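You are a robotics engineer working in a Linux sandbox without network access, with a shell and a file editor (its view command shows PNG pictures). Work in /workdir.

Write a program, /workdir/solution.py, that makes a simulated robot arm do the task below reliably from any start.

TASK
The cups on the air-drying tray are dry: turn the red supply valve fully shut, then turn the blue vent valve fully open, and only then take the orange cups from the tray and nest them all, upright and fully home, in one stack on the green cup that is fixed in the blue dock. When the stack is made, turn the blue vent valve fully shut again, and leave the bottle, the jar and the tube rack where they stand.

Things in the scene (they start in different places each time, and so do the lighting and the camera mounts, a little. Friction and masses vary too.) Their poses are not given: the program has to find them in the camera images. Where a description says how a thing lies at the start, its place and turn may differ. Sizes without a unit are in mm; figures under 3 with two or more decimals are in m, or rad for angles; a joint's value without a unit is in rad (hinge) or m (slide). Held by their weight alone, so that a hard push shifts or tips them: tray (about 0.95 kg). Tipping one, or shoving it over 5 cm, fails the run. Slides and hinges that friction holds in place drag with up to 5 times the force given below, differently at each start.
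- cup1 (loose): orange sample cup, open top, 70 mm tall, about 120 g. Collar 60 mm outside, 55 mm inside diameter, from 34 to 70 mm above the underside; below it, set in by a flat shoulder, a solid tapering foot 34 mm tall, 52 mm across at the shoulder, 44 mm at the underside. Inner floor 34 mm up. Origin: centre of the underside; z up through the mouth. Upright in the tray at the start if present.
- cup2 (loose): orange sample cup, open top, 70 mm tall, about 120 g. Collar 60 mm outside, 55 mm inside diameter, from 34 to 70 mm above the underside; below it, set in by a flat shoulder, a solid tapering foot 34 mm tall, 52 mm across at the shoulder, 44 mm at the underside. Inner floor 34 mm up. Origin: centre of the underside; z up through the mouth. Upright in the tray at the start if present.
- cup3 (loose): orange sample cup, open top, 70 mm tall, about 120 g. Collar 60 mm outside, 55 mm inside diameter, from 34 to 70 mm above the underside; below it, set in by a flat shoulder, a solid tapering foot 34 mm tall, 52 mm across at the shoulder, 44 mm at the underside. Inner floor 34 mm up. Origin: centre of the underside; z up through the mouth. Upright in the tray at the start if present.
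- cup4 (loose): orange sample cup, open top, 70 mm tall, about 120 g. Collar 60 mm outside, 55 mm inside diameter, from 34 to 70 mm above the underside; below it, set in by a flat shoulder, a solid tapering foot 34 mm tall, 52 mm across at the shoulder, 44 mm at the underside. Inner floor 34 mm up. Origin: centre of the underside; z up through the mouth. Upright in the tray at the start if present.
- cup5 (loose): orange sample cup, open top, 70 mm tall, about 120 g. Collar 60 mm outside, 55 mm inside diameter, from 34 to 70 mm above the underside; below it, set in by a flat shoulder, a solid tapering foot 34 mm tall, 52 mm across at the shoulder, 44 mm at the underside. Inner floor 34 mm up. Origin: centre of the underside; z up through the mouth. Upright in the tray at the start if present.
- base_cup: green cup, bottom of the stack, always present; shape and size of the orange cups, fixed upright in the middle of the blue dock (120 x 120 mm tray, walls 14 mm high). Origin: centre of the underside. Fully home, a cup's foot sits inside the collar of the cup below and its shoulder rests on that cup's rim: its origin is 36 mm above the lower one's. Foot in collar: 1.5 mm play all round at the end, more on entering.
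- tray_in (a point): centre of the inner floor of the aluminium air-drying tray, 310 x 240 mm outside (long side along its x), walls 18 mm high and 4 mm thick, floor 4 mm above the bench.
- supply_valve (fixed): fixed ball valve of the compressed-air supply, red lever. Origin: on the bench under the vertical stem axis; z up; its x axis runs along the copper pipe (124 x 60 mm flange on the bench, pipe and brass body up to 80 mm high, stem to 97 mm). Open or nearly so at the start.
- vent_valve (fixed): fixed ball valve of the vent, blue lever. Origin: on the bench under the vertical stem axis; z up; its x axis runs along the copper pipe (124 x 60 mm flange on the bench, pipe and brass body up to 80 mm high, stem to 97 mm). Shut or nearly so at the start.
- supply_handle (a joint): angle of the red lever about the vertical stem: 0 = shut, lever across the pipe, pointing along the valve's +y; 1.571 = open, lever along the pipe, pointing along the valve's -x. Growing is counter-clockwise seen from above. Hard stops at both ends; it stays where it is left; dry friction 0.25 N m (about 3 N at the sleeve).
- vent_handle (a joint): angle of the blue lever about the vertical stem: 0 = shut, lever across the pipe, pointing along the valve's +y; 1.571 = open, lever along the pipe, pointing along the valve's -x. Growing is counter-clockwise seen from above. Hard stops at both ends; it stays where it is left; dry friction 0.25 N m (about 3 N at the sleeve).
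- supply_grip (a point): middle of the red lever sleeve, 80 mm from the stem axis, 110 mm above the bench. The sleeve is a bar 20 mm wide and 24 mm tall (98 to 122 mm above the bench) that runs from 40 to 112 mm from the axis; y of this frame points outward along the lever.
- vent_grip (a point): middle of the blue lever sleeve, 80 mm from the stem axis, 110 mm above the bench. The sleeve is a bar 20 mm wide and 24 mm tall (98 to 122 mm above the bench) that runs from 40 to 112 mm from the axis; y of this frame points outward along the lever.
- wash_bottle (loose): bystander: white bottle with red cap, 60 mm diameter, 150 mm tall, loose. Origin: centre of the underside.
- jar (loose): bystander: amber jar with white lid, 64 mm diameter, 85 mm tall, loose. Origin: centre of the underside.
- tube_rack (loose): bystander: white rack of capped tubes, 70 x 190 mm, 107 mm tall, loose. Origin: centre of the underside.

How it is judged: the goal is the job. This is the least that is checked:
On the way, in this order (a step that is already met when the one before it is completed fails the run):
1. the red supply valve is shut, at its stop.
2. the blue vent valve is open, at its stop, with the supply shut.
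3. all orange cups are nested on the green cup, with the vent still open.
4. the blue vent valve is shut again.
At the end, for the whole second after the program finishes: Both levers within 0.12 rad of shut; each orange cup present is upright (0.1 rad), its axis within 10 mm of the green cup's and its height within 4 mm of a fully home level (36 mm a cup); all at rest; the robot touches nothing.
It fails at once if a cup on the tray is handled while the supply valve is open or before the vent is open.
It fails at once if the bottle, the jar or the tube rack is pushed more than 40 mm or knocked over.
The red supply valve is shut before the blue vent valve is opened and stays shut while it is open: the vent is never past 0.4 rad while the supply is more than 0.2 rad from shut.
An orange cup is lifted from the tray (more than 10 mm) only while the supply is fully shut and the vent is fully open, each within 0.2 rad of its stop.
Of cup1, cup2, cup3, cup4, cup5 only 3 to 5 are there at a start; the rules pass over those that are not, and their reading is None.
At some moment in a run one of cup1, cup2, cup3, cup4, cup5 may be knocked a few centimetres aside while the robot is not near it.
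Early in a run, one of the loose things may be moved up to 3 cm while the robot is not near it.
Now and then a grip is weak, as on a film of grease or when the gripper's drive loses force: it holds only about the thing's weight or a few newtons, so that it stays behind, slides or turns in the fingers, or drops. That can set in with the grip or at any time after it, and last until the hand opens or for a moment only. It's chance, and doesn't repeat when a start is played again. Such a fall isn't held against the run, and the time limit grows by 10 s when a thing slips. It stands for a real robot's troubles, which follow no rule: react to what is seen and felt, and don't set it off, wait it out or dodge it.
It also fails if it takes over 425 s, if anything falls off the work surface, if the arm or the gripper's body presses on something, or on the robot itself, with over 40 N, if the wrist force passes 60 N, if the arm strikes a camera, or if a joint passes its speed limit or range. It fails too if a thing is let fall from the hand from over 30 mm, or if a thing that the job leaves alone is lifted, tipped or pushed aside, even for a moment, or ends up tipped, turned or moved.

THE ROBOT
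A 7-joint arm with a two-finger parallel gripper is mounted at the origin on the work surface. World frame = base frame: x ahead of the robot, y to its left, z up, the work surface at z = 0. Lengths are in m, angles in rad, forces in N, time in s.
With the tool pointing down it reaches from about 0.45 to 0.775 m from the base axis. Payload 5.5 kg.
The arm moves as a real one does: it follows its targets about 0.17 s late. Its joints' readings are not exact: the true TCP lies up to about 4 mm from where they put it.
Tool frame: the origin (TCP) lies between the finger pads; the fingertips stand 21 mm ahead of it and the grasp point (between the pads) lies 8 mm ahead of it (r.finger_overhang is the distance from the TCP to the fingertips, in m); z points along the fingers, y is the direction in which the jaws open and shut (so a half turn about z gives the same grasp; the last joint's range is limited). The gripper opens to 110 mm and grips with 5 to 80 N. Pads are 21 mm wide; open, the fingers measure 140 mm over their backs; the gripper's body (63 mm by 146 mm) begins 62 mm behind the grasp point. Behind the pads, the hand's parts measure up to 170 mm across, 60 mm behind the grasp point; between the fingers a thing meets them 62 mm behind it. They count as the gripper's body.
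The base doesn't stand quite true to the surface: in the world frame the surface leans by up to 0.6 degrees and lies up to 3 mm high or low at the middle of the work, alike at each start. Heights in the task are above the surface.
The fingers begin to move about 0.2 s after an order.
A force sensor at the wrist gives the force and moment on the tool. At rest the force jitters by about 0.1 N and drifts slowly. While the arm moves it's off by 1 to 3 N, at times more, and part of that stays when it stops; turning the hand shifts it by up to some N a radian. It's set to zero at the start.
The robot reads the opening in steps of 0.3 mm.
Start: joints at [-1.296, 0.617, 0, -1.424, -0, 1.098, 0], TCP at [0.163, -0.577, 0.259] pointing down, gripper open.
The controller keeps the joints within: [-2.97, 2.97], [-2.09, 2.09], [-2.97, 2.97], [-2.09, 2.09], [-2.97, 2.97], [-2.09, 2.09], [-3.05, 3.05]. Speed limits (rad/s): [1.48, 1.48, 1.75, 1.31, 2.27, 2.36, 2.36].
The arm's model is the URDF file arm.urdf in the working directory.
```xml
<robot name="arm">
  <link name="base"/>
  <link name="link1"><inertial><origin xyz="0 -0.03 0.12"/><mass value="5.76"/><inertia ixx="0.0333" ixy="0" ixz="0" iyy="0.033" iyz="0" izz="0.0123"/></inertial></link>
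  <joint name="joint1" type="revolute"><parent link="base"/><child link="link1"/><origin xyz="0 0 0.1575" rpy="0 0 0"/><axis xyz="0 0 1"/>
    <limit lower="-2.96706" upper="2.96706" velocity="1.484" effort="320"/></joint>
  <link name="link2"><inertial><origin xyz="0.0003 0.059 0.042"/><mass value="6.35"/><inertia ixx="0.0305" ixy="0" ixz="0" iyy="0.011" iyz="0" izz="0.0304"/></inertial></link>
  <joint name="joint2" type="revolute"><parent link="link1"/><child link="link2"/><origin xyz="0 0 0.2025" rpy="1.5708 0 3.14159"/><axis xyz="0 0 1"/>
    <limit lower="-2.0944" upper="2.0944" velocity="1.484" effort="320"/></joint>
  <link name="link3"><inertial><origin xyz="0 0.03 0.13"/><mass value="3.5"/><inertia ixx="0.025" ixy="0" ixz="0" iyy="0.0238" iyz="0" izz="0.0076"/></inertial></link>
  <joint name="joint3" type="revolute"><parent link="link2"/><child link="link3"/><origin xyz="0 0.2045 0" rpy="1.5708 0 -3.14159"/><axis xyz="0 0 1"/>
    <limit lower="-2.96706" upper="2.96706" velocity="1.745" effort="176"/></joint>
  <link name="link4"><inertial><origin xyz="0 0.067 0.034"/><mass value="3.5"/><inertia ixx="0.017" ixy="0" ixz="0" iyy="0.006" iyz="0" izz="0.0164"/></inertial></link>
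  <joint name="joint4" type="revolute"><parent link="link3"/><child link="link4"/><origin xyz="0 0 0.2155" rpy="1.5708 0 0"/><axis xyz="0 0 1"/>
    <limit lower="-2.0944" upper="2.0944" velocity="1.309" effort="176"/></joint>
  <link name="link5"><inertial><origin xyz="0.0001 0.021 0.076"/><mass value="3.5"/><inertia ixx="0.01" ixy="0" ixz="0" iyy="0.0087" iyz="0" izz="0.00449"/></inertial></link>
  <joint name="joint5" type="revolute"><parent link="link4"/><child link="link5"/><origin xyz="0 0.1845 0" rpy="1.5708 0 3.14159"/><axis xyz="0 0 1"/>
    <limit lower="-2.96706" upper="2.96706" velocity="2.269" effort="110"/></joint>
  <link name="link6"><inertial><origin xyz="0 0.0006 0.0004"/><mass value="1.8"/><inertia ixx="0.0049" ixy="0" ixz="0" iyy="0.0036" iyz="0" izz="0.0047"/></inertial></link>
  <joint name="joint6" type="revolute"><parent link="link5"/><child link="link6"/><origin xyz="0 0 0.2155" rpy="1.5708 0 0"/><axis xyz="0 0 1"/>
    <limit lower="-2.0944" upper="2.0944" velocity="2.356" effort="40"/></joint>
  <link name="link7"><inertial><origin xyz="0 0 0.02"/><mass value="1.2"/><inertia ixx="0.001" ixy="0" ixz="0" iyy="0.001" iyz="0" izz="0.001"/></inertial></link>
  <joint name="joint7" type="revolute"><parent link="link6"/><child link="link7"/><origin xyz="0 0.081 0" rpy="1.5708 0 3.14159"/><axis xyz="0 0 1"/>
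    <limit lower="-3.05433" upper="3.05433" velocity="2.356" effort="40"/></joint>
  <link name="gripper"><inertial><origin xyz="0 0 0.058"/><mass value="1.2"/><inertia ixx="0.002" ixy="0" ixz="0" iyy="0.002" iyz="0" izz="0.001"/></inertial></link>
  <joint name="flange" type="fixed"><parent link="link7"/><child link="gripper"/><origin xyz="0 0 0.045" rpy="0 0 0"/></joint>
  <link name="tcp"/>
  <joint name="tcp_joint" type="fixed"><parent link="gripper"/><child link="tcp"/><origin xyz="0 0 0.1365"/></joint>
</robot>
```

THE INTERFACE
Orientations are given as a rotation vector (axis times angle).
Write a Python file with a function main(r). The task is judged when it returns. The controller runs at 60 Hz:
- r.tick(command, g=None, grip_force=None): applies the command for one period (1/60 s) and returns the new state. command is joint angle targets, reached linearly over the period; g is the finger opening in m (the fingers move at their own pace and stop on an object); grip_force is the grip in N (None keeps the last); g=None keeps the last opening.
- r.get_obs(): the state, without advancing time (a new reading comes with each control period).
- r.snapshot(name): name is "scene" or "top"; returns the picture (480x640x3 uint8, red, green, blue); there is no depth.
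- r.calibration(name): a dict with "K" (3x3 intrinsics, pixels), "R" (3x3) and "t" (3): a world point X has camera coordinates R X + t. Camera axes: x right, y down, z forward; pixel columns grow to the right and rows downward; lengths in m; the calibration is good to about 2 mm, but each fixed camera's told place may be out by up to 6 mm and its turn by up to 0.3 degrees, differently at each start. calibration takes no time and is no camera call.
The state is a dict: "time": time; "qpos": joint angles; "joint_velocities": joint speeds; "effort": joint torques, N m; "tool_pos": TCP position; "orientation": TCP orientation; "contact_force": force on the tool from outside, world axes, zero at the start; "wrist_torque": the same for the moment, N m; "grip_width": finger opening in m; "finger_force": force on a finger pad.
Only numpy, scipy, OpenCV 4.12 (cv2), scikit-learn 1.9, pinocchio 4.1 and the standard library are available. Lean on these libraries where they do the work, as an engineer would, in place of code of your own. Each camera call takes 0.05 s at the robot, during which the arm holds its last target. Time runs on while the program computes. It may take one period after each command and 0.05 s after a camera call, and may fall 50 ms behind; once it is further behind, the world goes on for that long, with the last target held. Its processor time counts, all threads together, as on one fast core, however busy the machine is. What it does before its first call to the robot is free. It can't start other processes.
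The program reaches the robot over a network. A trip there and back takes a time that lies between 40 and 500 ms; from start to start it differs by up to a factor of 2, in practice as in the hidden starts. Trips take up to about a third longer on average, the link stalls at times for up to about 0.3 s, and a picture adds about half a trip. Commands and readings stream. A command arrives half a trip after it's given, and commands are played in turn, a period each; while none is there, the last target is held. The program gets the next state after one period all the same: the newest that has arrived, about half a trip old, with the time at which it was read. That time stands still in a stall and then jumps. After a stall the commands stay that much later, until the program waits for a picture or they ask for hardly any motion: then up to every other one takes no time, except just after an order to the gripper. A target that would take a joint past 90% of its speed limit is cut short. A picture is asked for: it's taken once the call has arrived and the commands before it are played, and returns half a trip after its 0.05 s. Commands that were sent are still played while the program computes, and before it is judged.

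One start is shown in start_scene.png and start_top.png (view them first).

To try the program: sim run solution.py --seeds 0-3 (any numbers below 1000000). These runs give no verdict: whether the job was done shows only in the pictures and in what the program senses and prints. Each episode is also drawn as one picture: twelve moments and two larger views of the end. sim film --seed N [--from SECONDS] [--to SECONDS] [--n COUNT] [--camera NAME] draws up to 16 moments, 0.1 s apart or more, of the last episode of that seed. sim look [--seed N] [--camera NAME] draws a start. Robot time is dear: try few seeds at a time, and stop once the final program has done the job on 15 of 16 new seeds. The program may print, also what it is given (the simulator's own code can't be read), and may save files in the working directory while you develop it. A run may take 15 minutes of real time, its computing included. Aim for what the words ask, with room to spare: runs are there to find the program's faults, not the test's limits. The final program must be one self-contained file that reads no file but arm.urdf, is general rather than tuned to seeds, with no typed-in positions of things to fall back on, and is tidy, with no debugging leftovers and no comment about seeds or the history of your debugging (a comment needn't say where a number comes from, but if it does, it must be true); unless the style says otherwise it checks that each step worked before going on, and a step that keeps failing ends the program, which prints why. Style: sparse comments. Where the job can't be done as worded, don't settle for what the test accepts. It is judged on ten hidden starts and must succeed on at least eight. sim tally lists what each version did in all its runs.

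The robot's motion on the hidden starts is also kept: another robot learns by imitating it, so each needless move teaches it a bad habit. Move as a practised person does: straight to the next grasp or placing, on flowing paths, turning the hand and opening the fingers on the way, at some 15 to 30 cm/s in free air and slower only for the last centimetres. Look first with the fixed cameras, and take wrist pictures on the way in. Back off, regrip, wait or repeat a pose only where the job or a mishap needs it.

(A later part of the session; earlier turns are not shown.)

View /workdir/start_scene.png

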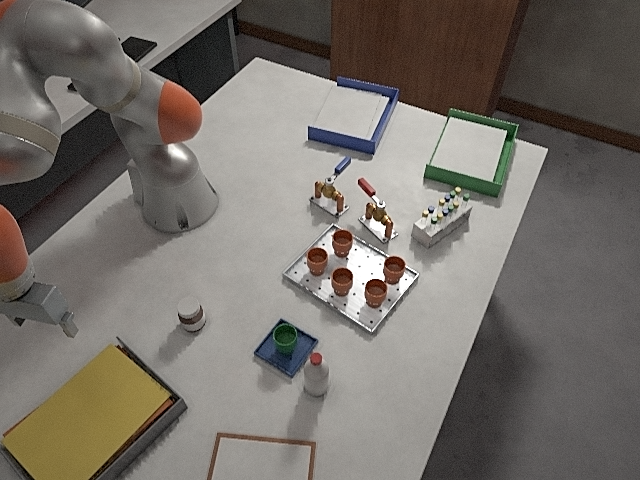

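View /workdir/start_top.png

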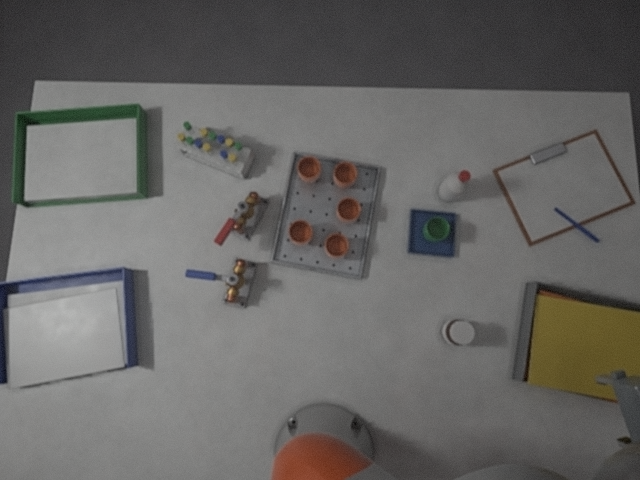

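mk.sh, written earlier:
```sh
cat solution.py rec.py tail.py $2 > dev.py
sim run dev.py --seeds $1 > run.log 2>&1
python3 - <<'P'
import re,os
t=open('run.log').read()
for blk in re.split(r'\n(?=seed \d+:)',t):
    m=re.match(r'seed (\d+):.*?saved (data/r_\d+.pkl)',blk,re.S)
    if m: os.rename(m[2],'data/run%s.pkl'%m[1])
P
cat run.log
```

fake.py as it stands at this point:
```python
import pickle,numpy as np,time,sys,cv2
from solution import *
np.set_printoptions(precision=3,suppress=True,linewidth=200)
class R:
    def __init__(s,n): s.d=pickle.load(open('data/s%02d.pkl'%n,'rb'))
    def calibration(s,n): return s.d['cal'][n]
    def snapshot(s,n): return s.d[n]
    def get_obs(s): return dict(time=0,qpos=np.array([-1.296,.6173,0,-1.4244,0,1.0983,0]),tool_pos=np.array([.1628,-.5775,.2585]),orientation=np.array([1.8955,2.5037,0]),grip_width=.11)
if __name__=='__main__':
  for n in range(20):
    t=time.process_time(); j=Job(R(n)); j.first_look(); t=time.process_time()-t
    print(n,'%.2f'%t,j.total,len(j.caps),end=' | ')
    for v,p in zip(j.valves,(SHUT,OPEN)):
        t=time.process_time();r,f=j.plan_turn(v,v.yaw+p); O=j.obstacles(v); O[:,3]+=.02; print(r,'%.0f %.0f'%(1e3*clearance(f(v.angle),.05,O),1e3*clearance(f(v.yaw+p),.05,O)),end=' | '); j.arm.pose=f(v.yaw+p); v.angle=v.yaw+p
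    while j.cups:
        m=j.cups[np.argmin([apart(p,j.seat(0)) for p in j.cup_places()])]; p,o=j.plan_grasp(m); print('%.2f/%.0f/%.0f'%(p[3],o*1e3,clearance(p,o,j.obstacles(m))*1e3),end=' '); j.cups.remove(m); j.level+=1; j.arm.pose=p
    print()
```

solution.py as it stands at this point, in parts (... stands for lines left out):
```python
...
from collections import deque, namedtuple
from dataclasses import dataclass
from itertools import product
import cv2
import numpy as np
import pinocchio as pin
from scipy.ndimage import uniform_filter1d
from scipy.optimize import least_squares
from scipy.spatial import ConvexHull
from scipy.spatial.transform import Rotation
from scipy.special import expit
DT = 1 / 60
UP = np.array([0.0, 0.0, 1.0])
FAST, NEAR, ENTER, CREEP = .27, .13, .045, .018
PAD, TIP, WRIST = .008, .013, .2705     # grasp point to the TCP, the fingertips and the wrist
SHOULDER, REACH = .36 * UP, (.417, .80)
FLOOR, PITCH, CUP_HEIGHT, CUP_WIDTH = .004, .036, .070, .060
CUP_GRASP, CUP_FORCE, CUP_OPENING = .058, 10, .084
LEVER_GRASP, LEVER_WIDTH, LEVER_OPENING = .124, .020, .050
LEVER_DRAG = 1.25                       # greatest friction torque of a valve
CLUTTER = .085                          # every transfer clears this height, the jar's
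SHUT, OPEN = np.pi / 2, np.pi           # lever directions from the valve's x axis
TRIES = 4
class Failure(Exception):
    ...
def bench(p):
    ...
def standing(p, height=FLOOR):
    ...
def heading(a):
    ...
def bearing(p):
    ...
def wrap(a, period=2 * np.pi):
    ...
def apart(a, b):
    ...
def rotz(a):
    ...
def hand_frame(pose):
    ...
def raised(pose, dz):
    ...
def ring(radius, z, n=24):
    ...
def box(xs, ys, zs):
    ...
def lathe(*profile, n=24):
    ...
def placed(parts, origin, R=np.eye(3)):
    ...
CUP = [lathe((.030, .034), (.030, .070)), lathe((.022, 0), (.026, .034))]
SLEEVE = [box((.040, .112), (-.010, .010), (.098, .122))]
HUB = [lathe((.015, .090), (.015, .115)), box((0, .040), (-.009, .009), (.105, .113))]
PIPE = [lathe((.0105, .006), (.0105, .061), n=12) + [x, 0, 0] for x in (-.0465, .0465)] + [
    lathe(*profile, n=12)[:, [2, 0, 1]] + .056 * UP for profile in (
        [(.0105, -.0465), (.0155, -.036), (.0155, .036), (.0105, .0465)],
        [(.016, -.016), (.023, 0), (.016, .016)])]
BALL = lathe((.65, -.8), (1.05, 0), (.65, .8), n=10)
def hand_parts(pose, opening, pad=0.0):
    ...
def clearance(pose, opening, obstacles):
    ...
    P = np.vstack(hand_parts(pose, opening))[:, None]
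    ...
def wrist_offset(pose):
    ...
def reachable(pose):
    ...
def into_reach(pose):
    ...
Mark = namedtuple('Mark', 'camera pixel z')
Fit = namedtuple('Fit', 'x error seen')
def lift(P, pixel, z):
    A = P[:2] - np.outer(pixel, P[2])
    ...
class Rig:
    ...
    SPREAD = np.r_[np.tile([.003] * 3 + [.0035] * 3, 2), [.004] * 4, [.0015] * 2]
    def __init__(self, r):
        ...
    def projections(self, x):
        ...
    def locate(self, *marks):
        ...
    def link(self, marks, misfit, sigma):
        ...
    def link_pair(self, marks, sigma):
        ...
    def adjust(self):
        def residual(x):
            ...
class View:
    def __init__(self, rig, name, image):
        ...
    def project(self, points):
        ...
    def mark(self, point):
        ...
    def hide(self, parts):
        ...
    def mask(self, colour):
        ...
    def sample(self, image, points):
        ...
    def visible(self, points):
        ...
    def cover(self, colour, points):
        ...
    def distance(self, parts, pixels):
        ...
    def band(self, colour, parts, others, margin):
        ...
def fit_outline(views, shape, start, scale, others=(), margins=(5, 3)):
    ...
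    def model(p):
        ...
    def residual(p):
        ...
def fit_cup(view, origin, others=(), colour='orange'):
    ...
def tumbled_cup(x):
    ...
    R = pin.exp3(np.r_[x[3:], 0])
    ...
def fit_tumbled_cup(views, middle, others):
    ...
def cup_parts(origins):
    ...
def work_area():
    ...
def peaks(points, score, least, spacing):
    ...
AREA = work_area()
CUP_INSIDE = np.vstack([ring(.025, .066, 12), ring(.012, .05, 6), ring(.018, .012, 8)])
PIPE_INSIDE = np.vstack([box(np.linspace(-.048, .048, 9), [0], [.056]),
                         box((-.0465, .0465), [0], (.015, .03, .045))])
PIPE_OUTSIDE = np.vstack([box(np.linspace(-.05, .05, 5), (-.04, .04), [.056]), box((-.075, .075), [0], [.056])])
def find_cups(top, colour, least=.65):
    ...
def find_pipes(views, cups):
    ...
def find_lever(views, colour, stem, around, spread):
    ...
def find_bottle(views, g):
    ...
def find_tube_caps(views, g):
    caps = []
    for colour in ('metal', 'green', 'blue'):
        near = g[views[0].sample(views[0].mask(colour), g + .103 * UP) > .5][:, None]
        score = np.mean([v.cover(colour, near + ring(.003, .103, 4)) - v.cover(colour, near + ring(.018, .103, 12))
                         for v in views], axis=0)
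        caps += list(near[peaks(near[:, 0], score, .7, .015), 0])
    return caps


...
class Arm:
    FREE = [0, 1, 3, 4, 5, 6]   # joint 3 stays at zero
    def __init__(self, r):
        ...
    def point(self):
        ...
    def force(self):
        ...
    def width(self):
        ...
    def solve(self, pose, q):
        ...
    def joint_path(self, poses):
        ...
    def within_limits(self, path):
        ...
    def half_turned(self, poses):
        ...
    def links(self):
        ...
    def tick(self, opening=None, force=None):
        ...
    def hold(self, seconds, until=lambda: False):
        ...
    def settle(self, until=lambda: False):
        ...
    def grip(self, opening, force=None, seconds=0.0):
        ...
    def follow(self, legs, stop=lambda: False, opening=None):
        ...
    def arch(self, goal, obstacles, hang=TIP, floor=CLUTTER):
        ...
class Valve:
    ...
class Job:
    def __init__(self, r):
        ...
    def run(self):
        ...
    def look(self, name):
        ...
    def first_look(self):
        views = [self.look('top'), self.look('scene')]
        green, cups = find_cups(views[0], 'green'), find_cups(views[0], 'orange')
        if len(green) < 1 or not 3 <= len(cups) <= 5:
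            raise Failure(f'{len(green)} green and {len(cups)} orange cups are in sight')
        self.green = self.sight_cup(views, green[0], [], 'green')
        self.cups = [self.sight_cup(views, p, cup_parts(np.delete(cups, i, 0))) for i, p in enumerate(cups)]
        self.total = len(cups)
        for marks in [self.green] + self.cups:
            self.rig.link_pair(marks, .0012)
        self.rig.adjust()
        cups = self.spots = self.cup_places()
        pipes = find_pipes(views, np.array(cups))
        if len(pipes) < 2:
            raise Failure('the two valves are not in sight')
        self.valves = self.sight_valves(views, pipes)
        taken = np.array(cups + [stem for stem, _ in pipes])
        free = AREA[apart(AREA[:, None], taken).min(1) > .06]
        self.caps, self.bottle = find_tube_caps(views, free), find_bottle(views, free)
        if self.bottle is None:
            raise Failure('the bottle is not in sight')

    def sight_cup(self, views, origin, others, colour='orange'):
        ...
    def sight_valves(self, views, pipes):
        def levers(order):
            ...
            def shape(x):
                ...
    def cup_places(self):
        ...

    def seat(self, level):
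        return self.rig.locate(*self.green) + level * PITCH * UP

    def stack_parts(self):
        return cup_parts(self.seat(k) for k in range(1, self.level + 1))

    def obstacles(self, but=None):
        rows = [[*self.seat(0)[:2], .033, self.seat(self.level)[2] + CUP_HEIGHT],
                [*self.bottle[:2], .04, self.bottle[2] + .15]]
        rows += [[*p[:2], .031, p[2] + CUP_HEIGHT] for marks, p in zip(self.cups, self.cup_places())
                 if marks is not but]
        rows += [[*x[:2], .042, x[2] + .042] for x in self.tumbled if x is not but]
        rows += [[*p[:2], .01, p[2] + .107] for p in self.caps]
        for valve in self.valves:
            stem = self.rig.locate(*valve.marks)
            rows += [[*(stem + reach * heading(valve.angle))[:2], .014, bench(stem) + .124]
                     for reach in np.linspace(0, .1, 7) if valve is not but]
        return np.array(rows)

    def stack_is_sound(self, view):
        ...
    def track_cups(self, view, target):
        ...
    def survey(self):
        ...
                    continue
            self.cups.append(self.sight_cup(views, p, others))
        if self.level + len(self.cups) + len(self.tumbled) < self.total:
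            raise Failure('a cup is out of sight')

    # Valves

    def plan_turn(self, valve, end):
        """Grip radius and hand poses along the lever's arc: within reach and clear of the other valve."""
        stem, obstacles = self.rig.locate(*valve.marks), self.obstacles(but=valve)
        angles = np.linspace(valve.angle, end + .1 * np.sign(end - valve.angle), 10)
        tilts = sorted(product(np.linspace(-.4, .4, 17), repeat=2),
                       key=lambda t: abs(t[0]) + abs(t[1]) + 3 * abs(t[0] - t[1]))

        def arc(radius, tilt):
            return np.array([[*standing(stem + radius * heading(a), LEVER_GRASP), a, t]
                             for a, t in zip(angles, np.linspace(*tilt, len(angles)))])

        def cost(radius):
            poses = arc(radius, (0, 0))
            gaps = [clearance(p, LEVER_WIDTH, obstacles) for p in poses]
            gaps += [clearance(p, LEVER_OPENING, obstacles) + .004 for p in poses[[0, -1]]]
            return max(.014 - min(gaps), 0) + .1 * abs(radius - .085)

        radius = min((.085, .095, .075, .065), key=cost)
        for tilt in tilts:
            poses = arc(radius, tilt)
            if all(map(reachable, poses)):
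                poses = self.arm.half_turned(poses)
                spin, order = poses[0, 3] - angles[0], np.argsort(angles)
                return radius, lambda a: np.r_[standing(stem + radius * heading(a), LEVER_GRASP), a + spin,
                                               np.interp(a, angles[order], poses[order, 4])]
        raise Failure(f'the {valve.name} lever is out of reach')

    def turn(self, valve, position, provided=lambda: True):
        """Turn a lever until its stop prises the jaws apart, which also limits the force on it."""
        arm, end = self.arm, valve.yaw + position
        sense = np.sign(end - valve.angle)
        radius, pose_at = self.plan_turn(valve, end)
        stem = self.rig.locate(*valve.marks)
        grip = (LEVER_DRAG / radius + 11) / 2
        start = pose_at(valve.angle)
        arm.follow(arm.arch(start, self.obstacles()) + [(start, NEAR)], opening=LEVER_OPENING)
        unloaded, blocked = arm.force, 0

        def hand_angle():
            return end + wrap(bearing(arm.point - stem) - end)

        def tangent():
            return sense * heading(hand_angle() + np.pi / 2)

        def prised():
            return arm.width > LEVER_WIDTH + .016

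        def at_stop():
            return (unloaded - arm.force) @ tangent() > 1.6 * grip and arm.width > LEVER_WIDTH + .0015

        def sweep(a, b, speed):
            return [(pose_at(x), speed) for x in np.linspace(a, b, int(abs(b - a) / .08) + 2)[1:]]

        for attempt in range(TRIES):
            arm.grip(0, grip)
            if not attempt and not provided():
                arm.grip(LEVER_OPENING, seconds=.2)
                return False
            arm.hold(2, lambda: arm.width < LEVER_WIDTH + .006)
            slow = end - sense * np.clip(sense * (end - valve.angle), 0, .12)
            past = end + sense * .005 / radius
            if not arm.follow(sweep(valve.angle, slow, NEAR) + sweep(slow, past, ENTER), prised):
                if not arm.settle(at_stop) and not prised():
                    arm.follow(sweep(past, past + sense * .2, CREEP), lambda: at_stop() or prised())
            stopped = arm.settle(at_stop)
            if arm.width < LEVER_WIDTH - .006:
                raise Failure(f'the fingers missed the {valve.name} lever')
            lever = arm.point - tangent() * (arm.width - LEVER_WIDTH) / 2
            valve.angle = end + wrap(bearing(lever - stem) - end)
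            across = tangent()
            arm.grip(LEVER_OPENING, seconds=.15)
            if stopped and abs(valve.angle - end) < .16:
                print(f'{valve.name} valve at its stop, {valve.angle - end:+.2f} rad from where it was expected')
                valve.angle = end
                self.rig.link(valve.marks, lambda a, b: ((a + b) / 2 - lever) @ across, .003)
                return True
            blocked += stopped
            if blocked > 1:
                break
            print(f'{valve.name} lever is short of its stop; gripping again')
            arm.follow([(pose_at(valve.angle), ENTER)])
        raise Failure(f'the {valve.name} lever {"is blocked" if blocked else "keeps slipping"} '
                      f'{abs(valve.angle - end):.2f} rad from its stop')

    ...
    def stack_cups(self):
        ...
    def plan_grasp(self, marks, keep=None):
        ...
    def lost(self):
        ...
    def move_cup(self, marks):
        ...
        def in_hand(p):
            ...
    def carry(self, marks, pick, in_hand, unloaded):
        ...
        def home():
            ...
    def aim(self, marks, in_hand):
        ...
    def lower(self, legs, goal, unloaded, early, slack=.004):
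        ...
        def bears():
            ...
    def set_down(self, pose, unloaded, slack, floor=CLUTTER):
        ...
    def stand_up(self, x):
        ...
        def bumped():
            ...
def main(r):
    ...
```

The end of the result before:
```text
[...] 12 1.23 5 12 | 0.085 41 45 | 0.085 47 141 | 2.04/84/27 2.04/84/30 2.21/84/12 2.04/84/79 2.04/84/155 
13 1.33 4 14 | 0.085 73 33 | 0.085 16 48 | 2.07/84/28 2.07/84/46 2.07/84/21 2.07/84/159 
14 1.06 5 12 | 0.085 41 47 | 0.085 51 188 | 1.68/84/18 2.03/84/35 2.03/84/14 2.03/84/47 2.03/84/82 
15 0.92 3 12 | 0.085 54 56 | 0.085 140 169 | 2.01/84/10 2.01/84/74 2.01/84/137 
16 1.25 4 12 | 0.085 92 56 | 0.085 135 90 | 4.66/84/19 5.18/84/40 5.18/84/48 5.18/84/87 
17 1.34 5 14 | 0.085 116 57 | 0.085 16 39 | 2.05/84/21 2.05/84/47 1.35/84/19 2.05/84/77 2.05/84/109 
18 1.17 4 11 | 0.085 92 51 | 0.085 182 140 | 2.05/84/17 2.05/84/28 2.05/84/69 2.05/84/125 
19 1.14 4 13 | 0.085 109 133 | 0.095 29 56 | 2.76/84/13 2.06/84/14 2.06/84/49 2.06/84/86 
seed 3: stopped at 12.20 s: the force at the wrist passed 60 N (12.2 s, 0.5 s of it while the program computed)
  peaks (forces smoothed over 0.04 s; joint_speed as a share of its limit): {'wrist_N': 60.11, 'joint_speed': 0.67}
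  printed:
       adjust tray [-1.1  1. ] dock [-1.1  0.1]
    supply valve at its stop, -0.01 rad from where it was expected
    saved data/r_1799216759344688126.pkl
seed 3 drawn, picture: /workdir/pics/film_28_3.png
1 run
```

```bash
cd /workdir; python3 - <<'E'
import pickle,numpy as np
np.set_printoptions(precision=1,suppress=True,linewidth=200)
d=pickle.load(open('data/run3.pkl','rb'))
for q,g,f,o in d['log'][-130::4]:
    p=o['tool_pos']-[.547,.303,0]; print('%.2f a %.2f'%(o['time'],np.arctan2(p[1],p[0])-1.55),o['tool_pos']*1e3,o['contact_force'],'%.1f %.1f'%(o['grip_width']*1e3,o['finger_force']))
E
sim film --seed 3 --from 10.8 --to 12.2 --n 8 --camera scene
```

```text
9.88 a 0.14 [536.2 396.8 144.5] [-0.1 -0.1 -1.1] 50.1 0.0
9.91 a 0.13 [536.3 397.  142.4] [ 0.1 -0.  -0.5] 50.1 0.0
9.97 a 0.13 [536.3 397.3 139.6] [-0.1 -0.  -1.1] 50.1 0.0
10.07 a 0.13 [536.4 397.5 137.8] [ 0.1  0.3 -0.5] 50.1 0.0
10.18 a 0.13 [536.4 397.6 137. ] [-0.1 -0.  -0.1] 35.7 0.0
10.24 a 0.13 [536.6 397.6 136.9] [ 2.   0.7 -0. ] 19.9 12.1
10.31 a 0.13 [536.6 397.7 136.9] [ 1.  -0.2  2. ] 19.9 12.1
10.38 a 0.13 [536.6 397.7 136.9] [ 0.9 -0.3  2.6] 19.9 12.1
10.44 a 0.13 [536.6 397.7 136.9] [ 0.7 -0.3  2.7] 19.9 12.1
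10.51 a 0.13 [536.6 397.7 136.9] [ 0.8 -0.4  3. ] 19.9 12.1
10.57 a 0.13 [536.6 397.7 136.9] [ 0.6 -0.1  2.9] 19.9 12.1
10.62 a 0.13 [536.6 397.7 136.9] [ 1.2 -0.1  2.6] 19.9 12.1
10.68 a 0.13 [536.5 397.7 136.9] [3.2 0.3 1.8] 19.9 12.1
10.77 a 0.14 [535.9 397.5 136.9] [ 8.3  2.6 -1.2] 19.9 12.1
10.83 a 0.16 [533.8 397.2 136.9] [ 8.1  4.9 -1.7] 19.9 12.1
10.90 a 0.20 [529.8 396.6 136.8] [ 7.9  6.4 -2.3] 19.9 12.1
10.97 a 0.27 [523.2 395.1 136.8] [ 8.   9.1 -2.3] 19.9 12.1
11.04 a 0.35 [516.3 393.1 136.8] [ 6.3 11.1 -2.3] 19.9 12.1
11.08 a 0.40 [511.7 391.5 136.8] [ 6.3 12.3 -3.7] 19.9 12.1
11.16 a 0.50 [503.3 387.8 136.7] [ 5.3 12.9 -3.1] 19.9 12.1
11.21 a 0.56 [497.8 384.8 136.7] [ 5.5 13.5 -1.9] 19.9 12.1
11.29 a 0.67 [489.1 378.9 136.6] [ 3.6 13.5 -2.3] 19.9 12.1
11.36 a 0.76 [482.6 373.4 136.5] [ 4.2 13.4 -1.2] 19.9 12.1
11.44 a 0.87 [475.1 365.8 136.4] [ 3.1 13.7 -1.3] 19.9 12.1
11.51 a 0.96 [469.8 359.2 136.4] [ 3.2 14.  -1.2] 19.9 12.1
11.57 a 1.05 [465.1 352.  136.3] [ 2.2 14.  -0.1] 19.9 12.1
11.62 a 1.12 [462.  346.4 136.2] [ 2.7 13.7 -0.8] 19.9 12.1
11.69 a 1.21 [458.6 338.7 136.2] [ 2.7 13.8 -0.4] 19.9 12.1
11.74 a 1.27 [456.6 333.4 136.2] [ 13.1  22.7 -10. ] 23.3 12.2
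11.81 a 1.34 [455.3 326.5 136.2] [ 25.1  18.3 -15.3] 37.7 13.0
11.89 a 1.42 [454.7 319.1 136.3] [ 37.6  18.  -13. ] 53.2 14.6
11.97 a 1.47 [454.3 314.1 136.5] [ 41.9  19.4 -10.8] 63.7 16.0
12.03 a 1.51 [454.3 311.  136.7] [45.8 20.1 -9.3] 70.6 17.1
picture: /workdir/pics/part_0_3.png
```

View /workdir/pics/film_28_3.png

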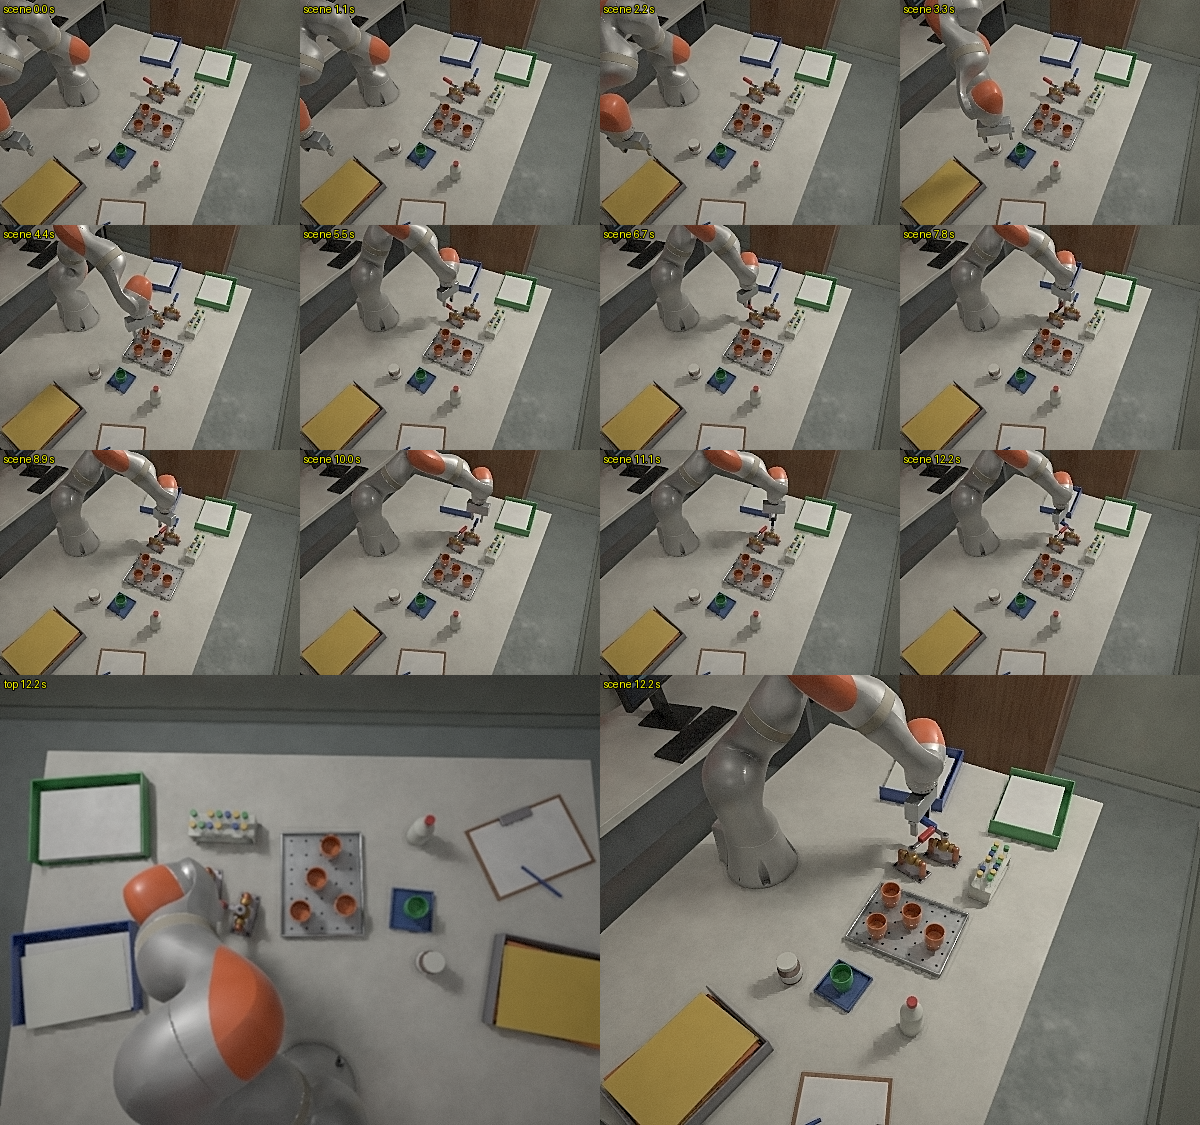

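```bash
cd /workdir; cat > ed.py <<'E'
s=open('solution.py').read()
def rep(a,b):
    global s
    assert s.count(a)==1,(s.count(a),a); s=s.replace(a,b)
def save(): open('solution.py','w').write(s)
E
python3 - <<'E'
from ed import *
rep("""    return caps
""","""    return [p for p in caps if apart(p, np.median(caps, axis=0)) < .11]
""")
rep("[[*p[:2], .01, p[2] + .107] for p in self.caps]","[[*p[:2], .01, p[2] + .115] for p in self.caps]")
rep("""        taken = np.array(cups + [stem for stem, _ in pipes])
        free = AREA[apart(AREA[:, None], taken).min(1) > .06]
""","""        taken = np.array([[*p[:2], .06] for p in cups + [stem for stem, _ in pipes]]
                         + [[*row[:2], .02] for valve in self.valves for row in self.lever_posts(valve)])
        free = AREA[(apart(AREA[:, None], taken) > taken[:, 2]).all(1)]
""")
rep("""        for valve in self.valves:
            stem = self.rig.locate(*valve.marks)
            rows += [[*(stem + reach * heading(valve.angle))[:2], .014, bench(stem) + .124]
                     for reach in np.linspace(0, .1, 7) if valve is not but]
        return np.array(rows)
""","""        rows += [row for valve in self.valves if valve is not but for row in self.lever_posts(valve)]
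        return np.array(rows)
""")
rep("""    def obstacles(self""","""    def lever_posts(self, valve):
        stem = self.rig.locate(*valve.marks)
        return [[*(stem + reach * heading(valve.angle))[:2], .014, bench(stem) + .124]
                for reach in np.linspace(0, .1, 7)]

    def obstacles(self""")
rep("""    def plan_turn(self""",'''    def free_travel(self, valve, end):
        """The angle up to which the lever is sure to miss the other one."""
        other, = (v for v in self.valves if v is not valve)
        shift = self.rig.locate(*valve.marks) - self.rig.locate(*other.marks)
        sleeve = box(np.linspace(.04, .112, 19), (-.01, 0, .01), [0])
        angles = np.linspace(valve.angle, end, 40)
        x, y, _ = np.array([(shift + sleeve @ rotz(a).T) @ rotz(other.angle) for a in angles]).T
        gaps = np.max([np.abs(y) - .01, x - .112, -.015 - x], axis=0).min(0)
        if gaps.min() < -.006:
            raise Failure(f'the {valve.name} lever cannot reach its stop: the {other.name} lever is in its way')
        return next(iter(angles[gaps < .005]), end)

    def plan_turn(self''')
rep("""        radius, pose_at = self.plan_turn(valve, end)
""","""        free = self.free_travel(valve, end)
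        radius, pose_at = self.plan_turn(valve, end)
""")
rep("""            slow = end - sense * np.clip(sense * (end - valve.angle), 0, .12)
            past = end + sense * .005 / radius
            if not arm.follow(sweep(valve.angle, slow, NEAR) + sweep(slow, past, ENTER), prised):
                if not arm.settle(at_stop) and not prised():
                    arm.follow(sweep(past, past + sense * .2, CREEP), lambda: at_stop() or prised())
""","""            slow = valve.angle + sense * max(sense * (free - valve.angle) - .12, 0)
            past = end + sense * .005 / radius
            legs = sweep(valve.angle, slow, NEAR) + sweep(slow, past, ENTER if free == end else CREEP)
            if not (arm.follow(legs, prised) or arm.settle(at_stop) or prised()):
                arm.follow(sweep(past, past + sense * .2, CREEP), lambda: at_stop() or prised())
""")
save()
E
sed -i 's/t=time.process_time();r,f=j.plan_turn/print("" if n==3 else "%.2f"%(j.free_travel(v,v.yaw+p)-v.yaw-p),end=" ");r,f=j.plan_turn/' fake.py
OMP_NUM_THREADS=1 python3 fake.py
cat > drop.py <<'E'
_tick=Rec.tick
ST=dict(n=0,k=0,j=None)
_carry=Job.carry
def carry(s,marks,pick,*a):
    ST['j']=s; ST['pick']=pick; ST['armed']=s.level>=1 and ST['n']<DROPS; return _carry(s,marks,pick,*a)
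Job.carry=carry
DROPS=3
def tick(s,q,g=None,f=None):
    j=ST['j']
    if ST.get('armed') and apart(j.arm.pose,j.seat(0))<(.15,.09,.02)[ST['n']]:
        ST['armed']=False; ST['n']+=1; ST['k']=20; g=.075; print('INJECT drop',j.arm.obs['time'])
    elif ST['k']:
        ST['k']-=1
        if not ST['k']: g=0
    return _tick(s,q,g,f)
Rec.tick=tick
_sv=Job.survey
def sv(s):
    DBG[0]=0; _sv(s); print('SURVEY t=%.1f level'%s.arm.obs['time'],s.level,'cups',[p[:2].round(3) for p in s.cup_places()],'tumbled',[x.round(3) for x in s.tumbled])
Job.survey=sv
VERBOSE=0
E
bash mk.sh 4-5 drop.py
```

```text
0 1.11 3 12 | 0.00 0.085 159 92 | 0.00 0.085 26 40 | 2.04/84/67 2.04/84/29 2.04/84/113 
1 0.88 4 12 | 0.00 0.085 48 -3 | 0.00 0.085 170 221 | 2.03/84/41 2.03/84/17 2.03/84/62 2.03/84/87 
2 0.88 4 12 | 0.00 0.085 47 36 | 0.00 0.085 77 81 | 2.05/84/26 2.05/84/34 2.05/84/47 2.05/84/97 
3 0.75 4 12 |  0.075 74 16 |  0.095 51 14 | 2.05/84/23 2.05/84/36 2.05/84/105 2.05/84/92 
4 0.83 5 12 | 0.00 0.085 201 97 | 0.00 0.085 48 76 | 2.07/84/23 2.07/84/31 2.07/84/20 2.07/84/89 2.07/84/158 
5 0.71 3 12 | 0.00 0.085 78 71 | 0.00 0.085 119 155 | 2.02/84/47 2.02/84/53 2.02/84/86 
6 1.15 5 12 | 0.00 0.085 57 79 | 0.00 0.085 84 178 | 2.03/84/43 2.03/84/31 2.03/84/25 2.03/84/88 2.03/84/207 
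7 0.91 3 12 | 0.00 0.085 250 193 | 0.00 0.085 48 76 | 2.02/84/18 2.02/84/26 2.02/84/48 
8 1.64 4 12 | 0.00 0.085 41 42 | 0.00 0.085 46 129 | 2.26/84/37 2.08/84/37 2.08/84/66 2.08/84/82 
9 1.13 4 11 | 0.00 0.085 40 45 | 0.00 0.085 43 176 | 2.02/84/23 2.02/84/18 2.02/84/48 2.02/84/85 
10 1.07 4 12 | 0.00 0.085 112 35 | 0.00 0.085 41 40 | 5.15/84/38 5.15/84/28 5.15/84/33 5.15/84/54 
11 1.16 3 12 | 0.00 0.085 171 158 | 0.00 0.085 89 60 | 1.36/84/14 2.06/84/45 2.06/84/183 
12 1.37 5 12 | 0.00 0.085 41 45 | 0.00 0.085 47 141 | 2.04/84/27 2.04/84/30 2.21/84/12 2.04/84/79 2.04/84/155 
13 1.40 4 12 | 0.00 0.085 73 33 | 0.00 0.085 124 196 | 2.07/84/28 2.07/84/46 2.07/84/21 2.07/84/159 
14 1.22 5 12 | 0.00 0.085 41 47 | 0.00 0.085 51 188 | 1.68/84/18 2.03/84/35 2.03/84/14 2.03/84/47 2.03/84/82 
15 0.79 3 12 | 0.00 0.085 54 48 | 0.00 0.085 140 169 | 2.01/84/10 2.01/84/74 2.01/84/137 
16 0.95 4 11 | 0.00 0.085 92 48 | 0.00 0.085 135 90 | 4.66/84/19 5.18/84/40 5.18/84/48 5.18/84/87 
17 1.33 5 12 | 0.00 0.085 116 60 | -0.97 0.085 25 39 | 2.05/84/21 2.05/84/47 1.35/84/19 2.05/84/77 2.05/84/109 
18 1.09 4 11 | 0.00 0.085 92 48 | 0.00 0.085 182 140 | 2.05/84/17 2.05/84/28 2.05/84/69 2.05/84/125 
19 1.25 4 12 | 0.00 0.085 109 133 | 0.00 0.085 85 79 | 2.76/84/13 2.06/84/14 2.06/84/49 2.06/84/86 
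seed 4: ran (104.56 s, 3.38 s of it while the program computed)
  peaks (forces smoothed over 0.04 s; joint_speed as a share of its limit): {'wrist_N': 40.5, 'joint_speed': 0.66}
  printed:
       adjust tray [ 1.1 -3.8] dock [ 1.1 -3.2]
    supply valve at its stop, -0.04 rad from where it was expected
    vent valve at its stop, -0.00 rad from where it was expected
       adjust tray [-0.9  1.8] dock [-0.9  1.7]
       adjust tray [3.7 1.9] dock [4.5 2.2]
       adjust tray [ 0.2 -0.2] dock [ 1.1 -1.3]
      lower t=24.1 touch 0.7  F end [-8.  -5.1  6. ] max [8. 6. 6.] w 60.9 yaw 2.07 trip 0.33
    cup 1 of 5 is nested
    INJECT drop 29.45
      lower t=30.6 touch 0.0  F end [-1.1  1.4  1.6] max [1.7 2.4 1.8] w 6.6 yaw 2.07 trip 0.35
    SURVEY t=33.5 level 1 cups [array([ 0.486, -0.054]), array([ 0.596, -0.308]), array([ 0.583, -0.099]), array([ 0.689, -0.081])] tumbled []
    cup 2: slipped out of the fingers
    INJECT drop 40.075
      lower t=41.3 touch 0.0  F end [-0.7  0.5  0.2] max [1.2 2.8 1.6] w 9.7 yaw 2.24 trip 0.36
    SURVEY t=44.2 level 1 cups [array([ 0.486, -0.054]), array([ 0.583, -0.098]), array([ 0.588, -0.308]), array([ 0.689, -0.08 ])] tumbled []
    cup 2: slipped out of the fingers
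    INJECT drop 50.7
      lower t=51.9 touch 33.0  F end [-6.6  4.8 26.6] max [ 6.6 12.2 26.6] w 64.8 yaw 2.24 trip 0.37
      lower t=55.3 touch -1.1  F end [0.3 0.4 5.6] max [0.9 0.7 5.6] w 62.0 yaw 2.24 trip 0.37
    SURVEY t=59.1 level 1 cups [array([ 0.486, -0.054]), array([ 0.583, -0.098]), array([ 0.59 , -0.297]), array([ 0.689, -0.08 ])] tumbled []
    cup 2: met the rim of the stack
       adjust tray [ 0.3 -0.5] dock [ 0.5 -0.3]
      lower t=68.8 touch 4.4  F end [ 1.9  1.7 22.7] max [ 3.4  1.8 23.4] w 61.5 yaw 2.07 trip 0.34
    cup 2 of 5 is nested
      lower t=77.3 touch 0.9  F end [1.1 1.4 8.2] max [1.6 1.4 8.2] w 61.5 yaw 2.07 trip 0.40
    cup 3 of 5 is nested
      lower t=85.7 touch 0.5  F end [ 0.4  1.7 14.8] max [ 1.4  1.7 14.8] w 60.1 yaw 2.07 trip 0.36
    cup 4 of 5 is nested
       adjust tray [0.5 0.1] dock [ 0.1 -0.2]
      lower t=94.4 touch 1.1  F end [ 0.7  0.8 10.3] max [ 0.8  1.1 10.3] w 61.5 yaw 2.07 trip 0.36
    cup 5 of 5 is nested
    vent valve at its stop, -0.01 rad from where it was expected
    done
    saved data/r_1799217052109713178.pkl
seed 5: ran (128.6 s, 4.44 s of it while the program computed)
  peaks (forces smoothed over 0.04 s; joint_speed as a share of its limit): {'wrist_N': 43.04, 'joint_speed': 0.68}
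  printed:
       adjust tray [1.4 2. ] dock [1.2 1.6]
    supply valve at its stop, -0.00 rad from where it was expected
    vent valve at its stop, +0.03 rad from where it was expected
       adjust tray [-0.6  0.3] dock [-0.5  0.2]
       adjust tray [2.1 1.2] dock [2.3 1.3]
      lower t=22.9 touch 0.9  F end [ 2.   0.6 13. ] max [ 2.   0.9 13. ] w 60.9 yaw 2.02 trip 0.29
    cup 1 of 3 is nested
    INJECT drop 28.5417
      lower t=29.8 touch 0.0  F end [-1.3  1.7  0.4] max [2.2 2.3 2.4] w 3.3 yaw 2.02 trip 0.30
    SURVEY t=32.3 level 1 cups [array([0.623, 0.117])] tumbled [array([ 0.529, -0.132,  0.026,  0.051,  1.29 ])]
    cup 2: slipped out of the fingers
    a cup leans by 1.29 rad; standing it up
      lower t=45.8 touch -2.4  F end [10.1  0.7 38.9] max [10.1  0.7 38.9] w 59.8 yaw 3.63 trip 0.29
    SURVEY t=50.3 level 1 cups [array([0.623, 0.117]), array([0.602, 0.001])] tumbled []
    INJECT drop 57.3
      lower t=58.5 touch 0.0  F end [-0. -0. -0.] max [1.4 2.6 2. ] w 2.2 yaw 5.16 trip 0.32
    SURVEY t=61.7 level 1 cups [array([ 0.629, -0.214]), array([0.623, 0.117])] tumbled []
    cup 2: slipped out of the fingers
    INJECT drop 68.15
      lower t=69.3 touch 33.4  F end [-2.8  9.9 28.2] max [ 3.4 14.1 28.4] w 65.1 yaw 2.02 trip 0.31
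      lower t=74.2 touch -8.8  F end [-0.4 -5.7 19.4] max [ 0.7  5.8 20.2] w 67.6 yaw 2.02 trip 0.31
    SURVEY t=78.1 level 0 cups [array([ 0.636, -0.213]), array([0.623, 0.117])] tumbled [array([ 0.441, -0.233,  0.081, -0.01 ,  0.263])]
    cup 1: met the rim of the stack
    a cup leans by 0.26 rad; standing it up
      lower t=88.7 touch 4.2  F end [ 1.6  8.6 22.5] max [ 1.9  8.6 22.5] w 63.4 yaw 3.18 trip 0.30
    SURVEY t=93.1 level 0 cups [array([0.603, 0.001]), array([ 0.636, -0.213]), array([0.623, 0.117])] tumbled []
      lower t=102.6 touch 5.0  F end [-1.3 -0.3 19.7] max [ 9.4  2.1 20.1] w 59.8 yaw 2.02 trip 0.32
    cup 1 of 3 is nested
      lower t=110.4 touch 0.8  F end [ 1.2  1.3 15.9] max [ 1.2  2.4 15.9] w 61.2 yaw 2.02 trip 0.31
    cup 2 of 3 is nested
      lower t=119.1 touch 0.8  F end [ 1.2  1.7 13.4] max [ 1.4  1.7 13.4] w 60.7 yaw 2.02 trip 0.31
    cup 3 of 3 is nested
    vent valve at its stop, +0.02 rad from where it was expected
    done
    saved data/r_1799217079373891294.pkl
seed 4 drawn, picture: /workdir/pics/film_30_4.png
seed 5 drawn, picture: /workdir/pics/film_30_5.png
2 run
```

```bash
cd /workdir; python3 - <<'E'
import pickle,numpy as np,cv2
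d=pickle.load(open('data/run5.pkl','rb'))
print([(i,p[0][0],round(p[2]['time'],1)) for i,p in enumerate(d['pics'])])
sel=[i for i,p in enumerate(d['pics']) if abs(p[2]['time']-32)<1 or abs(p[2]['time']-61)<1 or abs(p[2]['time']-77)<1.2][:6]
ims=[cv2.resize(d['pics'][i][1][220:380,200:360] if d['pics'][i][0]=='scene' else d['pics'][i][1][190:350,320:480],None,fx=4,fy=4,interpolation=cv2.INTER_CUBIC) for i in sel]
cv2.imwrite('pics/z.png',np.vstack([np.hstack(ims[::2]),np.hstack(ims[1::2])])[...,::-1])
E
```

View /workdir/pics/z.png

View /workdir/pics/film_30_5.png

```text
[(0, 't', 0.5), (1, 's', 1.1), (2, 's', 16.4), (3, 's', 18.1), (4, 's', 21.0), (5, 's', 25.4), (6, 's', 27.1), (7, 't', 31.9), (8, 's', 32.3), (9, 't', 49.7), (10, 's', 50.3), (11, 's', 54.0), (12, 's', 55.8), (13, 't', 61.2), (14, 's', 61.7), (15, 's', 65.0), (16, 's', 66.8), (17, 't', 77.6), (18, 's', 78.1), (19, 't', 92.6), (20, 's', 93.1), (21, 's', 96.2), (22, 's', 98.0), (23, 's', 100.6), (24, 's', 105.0), (25, 's', 106.7), (26, 's', 113.3), (27, 's', 115.1), (28, 's', 123.0), (29, 's', 126.5), (30, 't', 127.0)]
```

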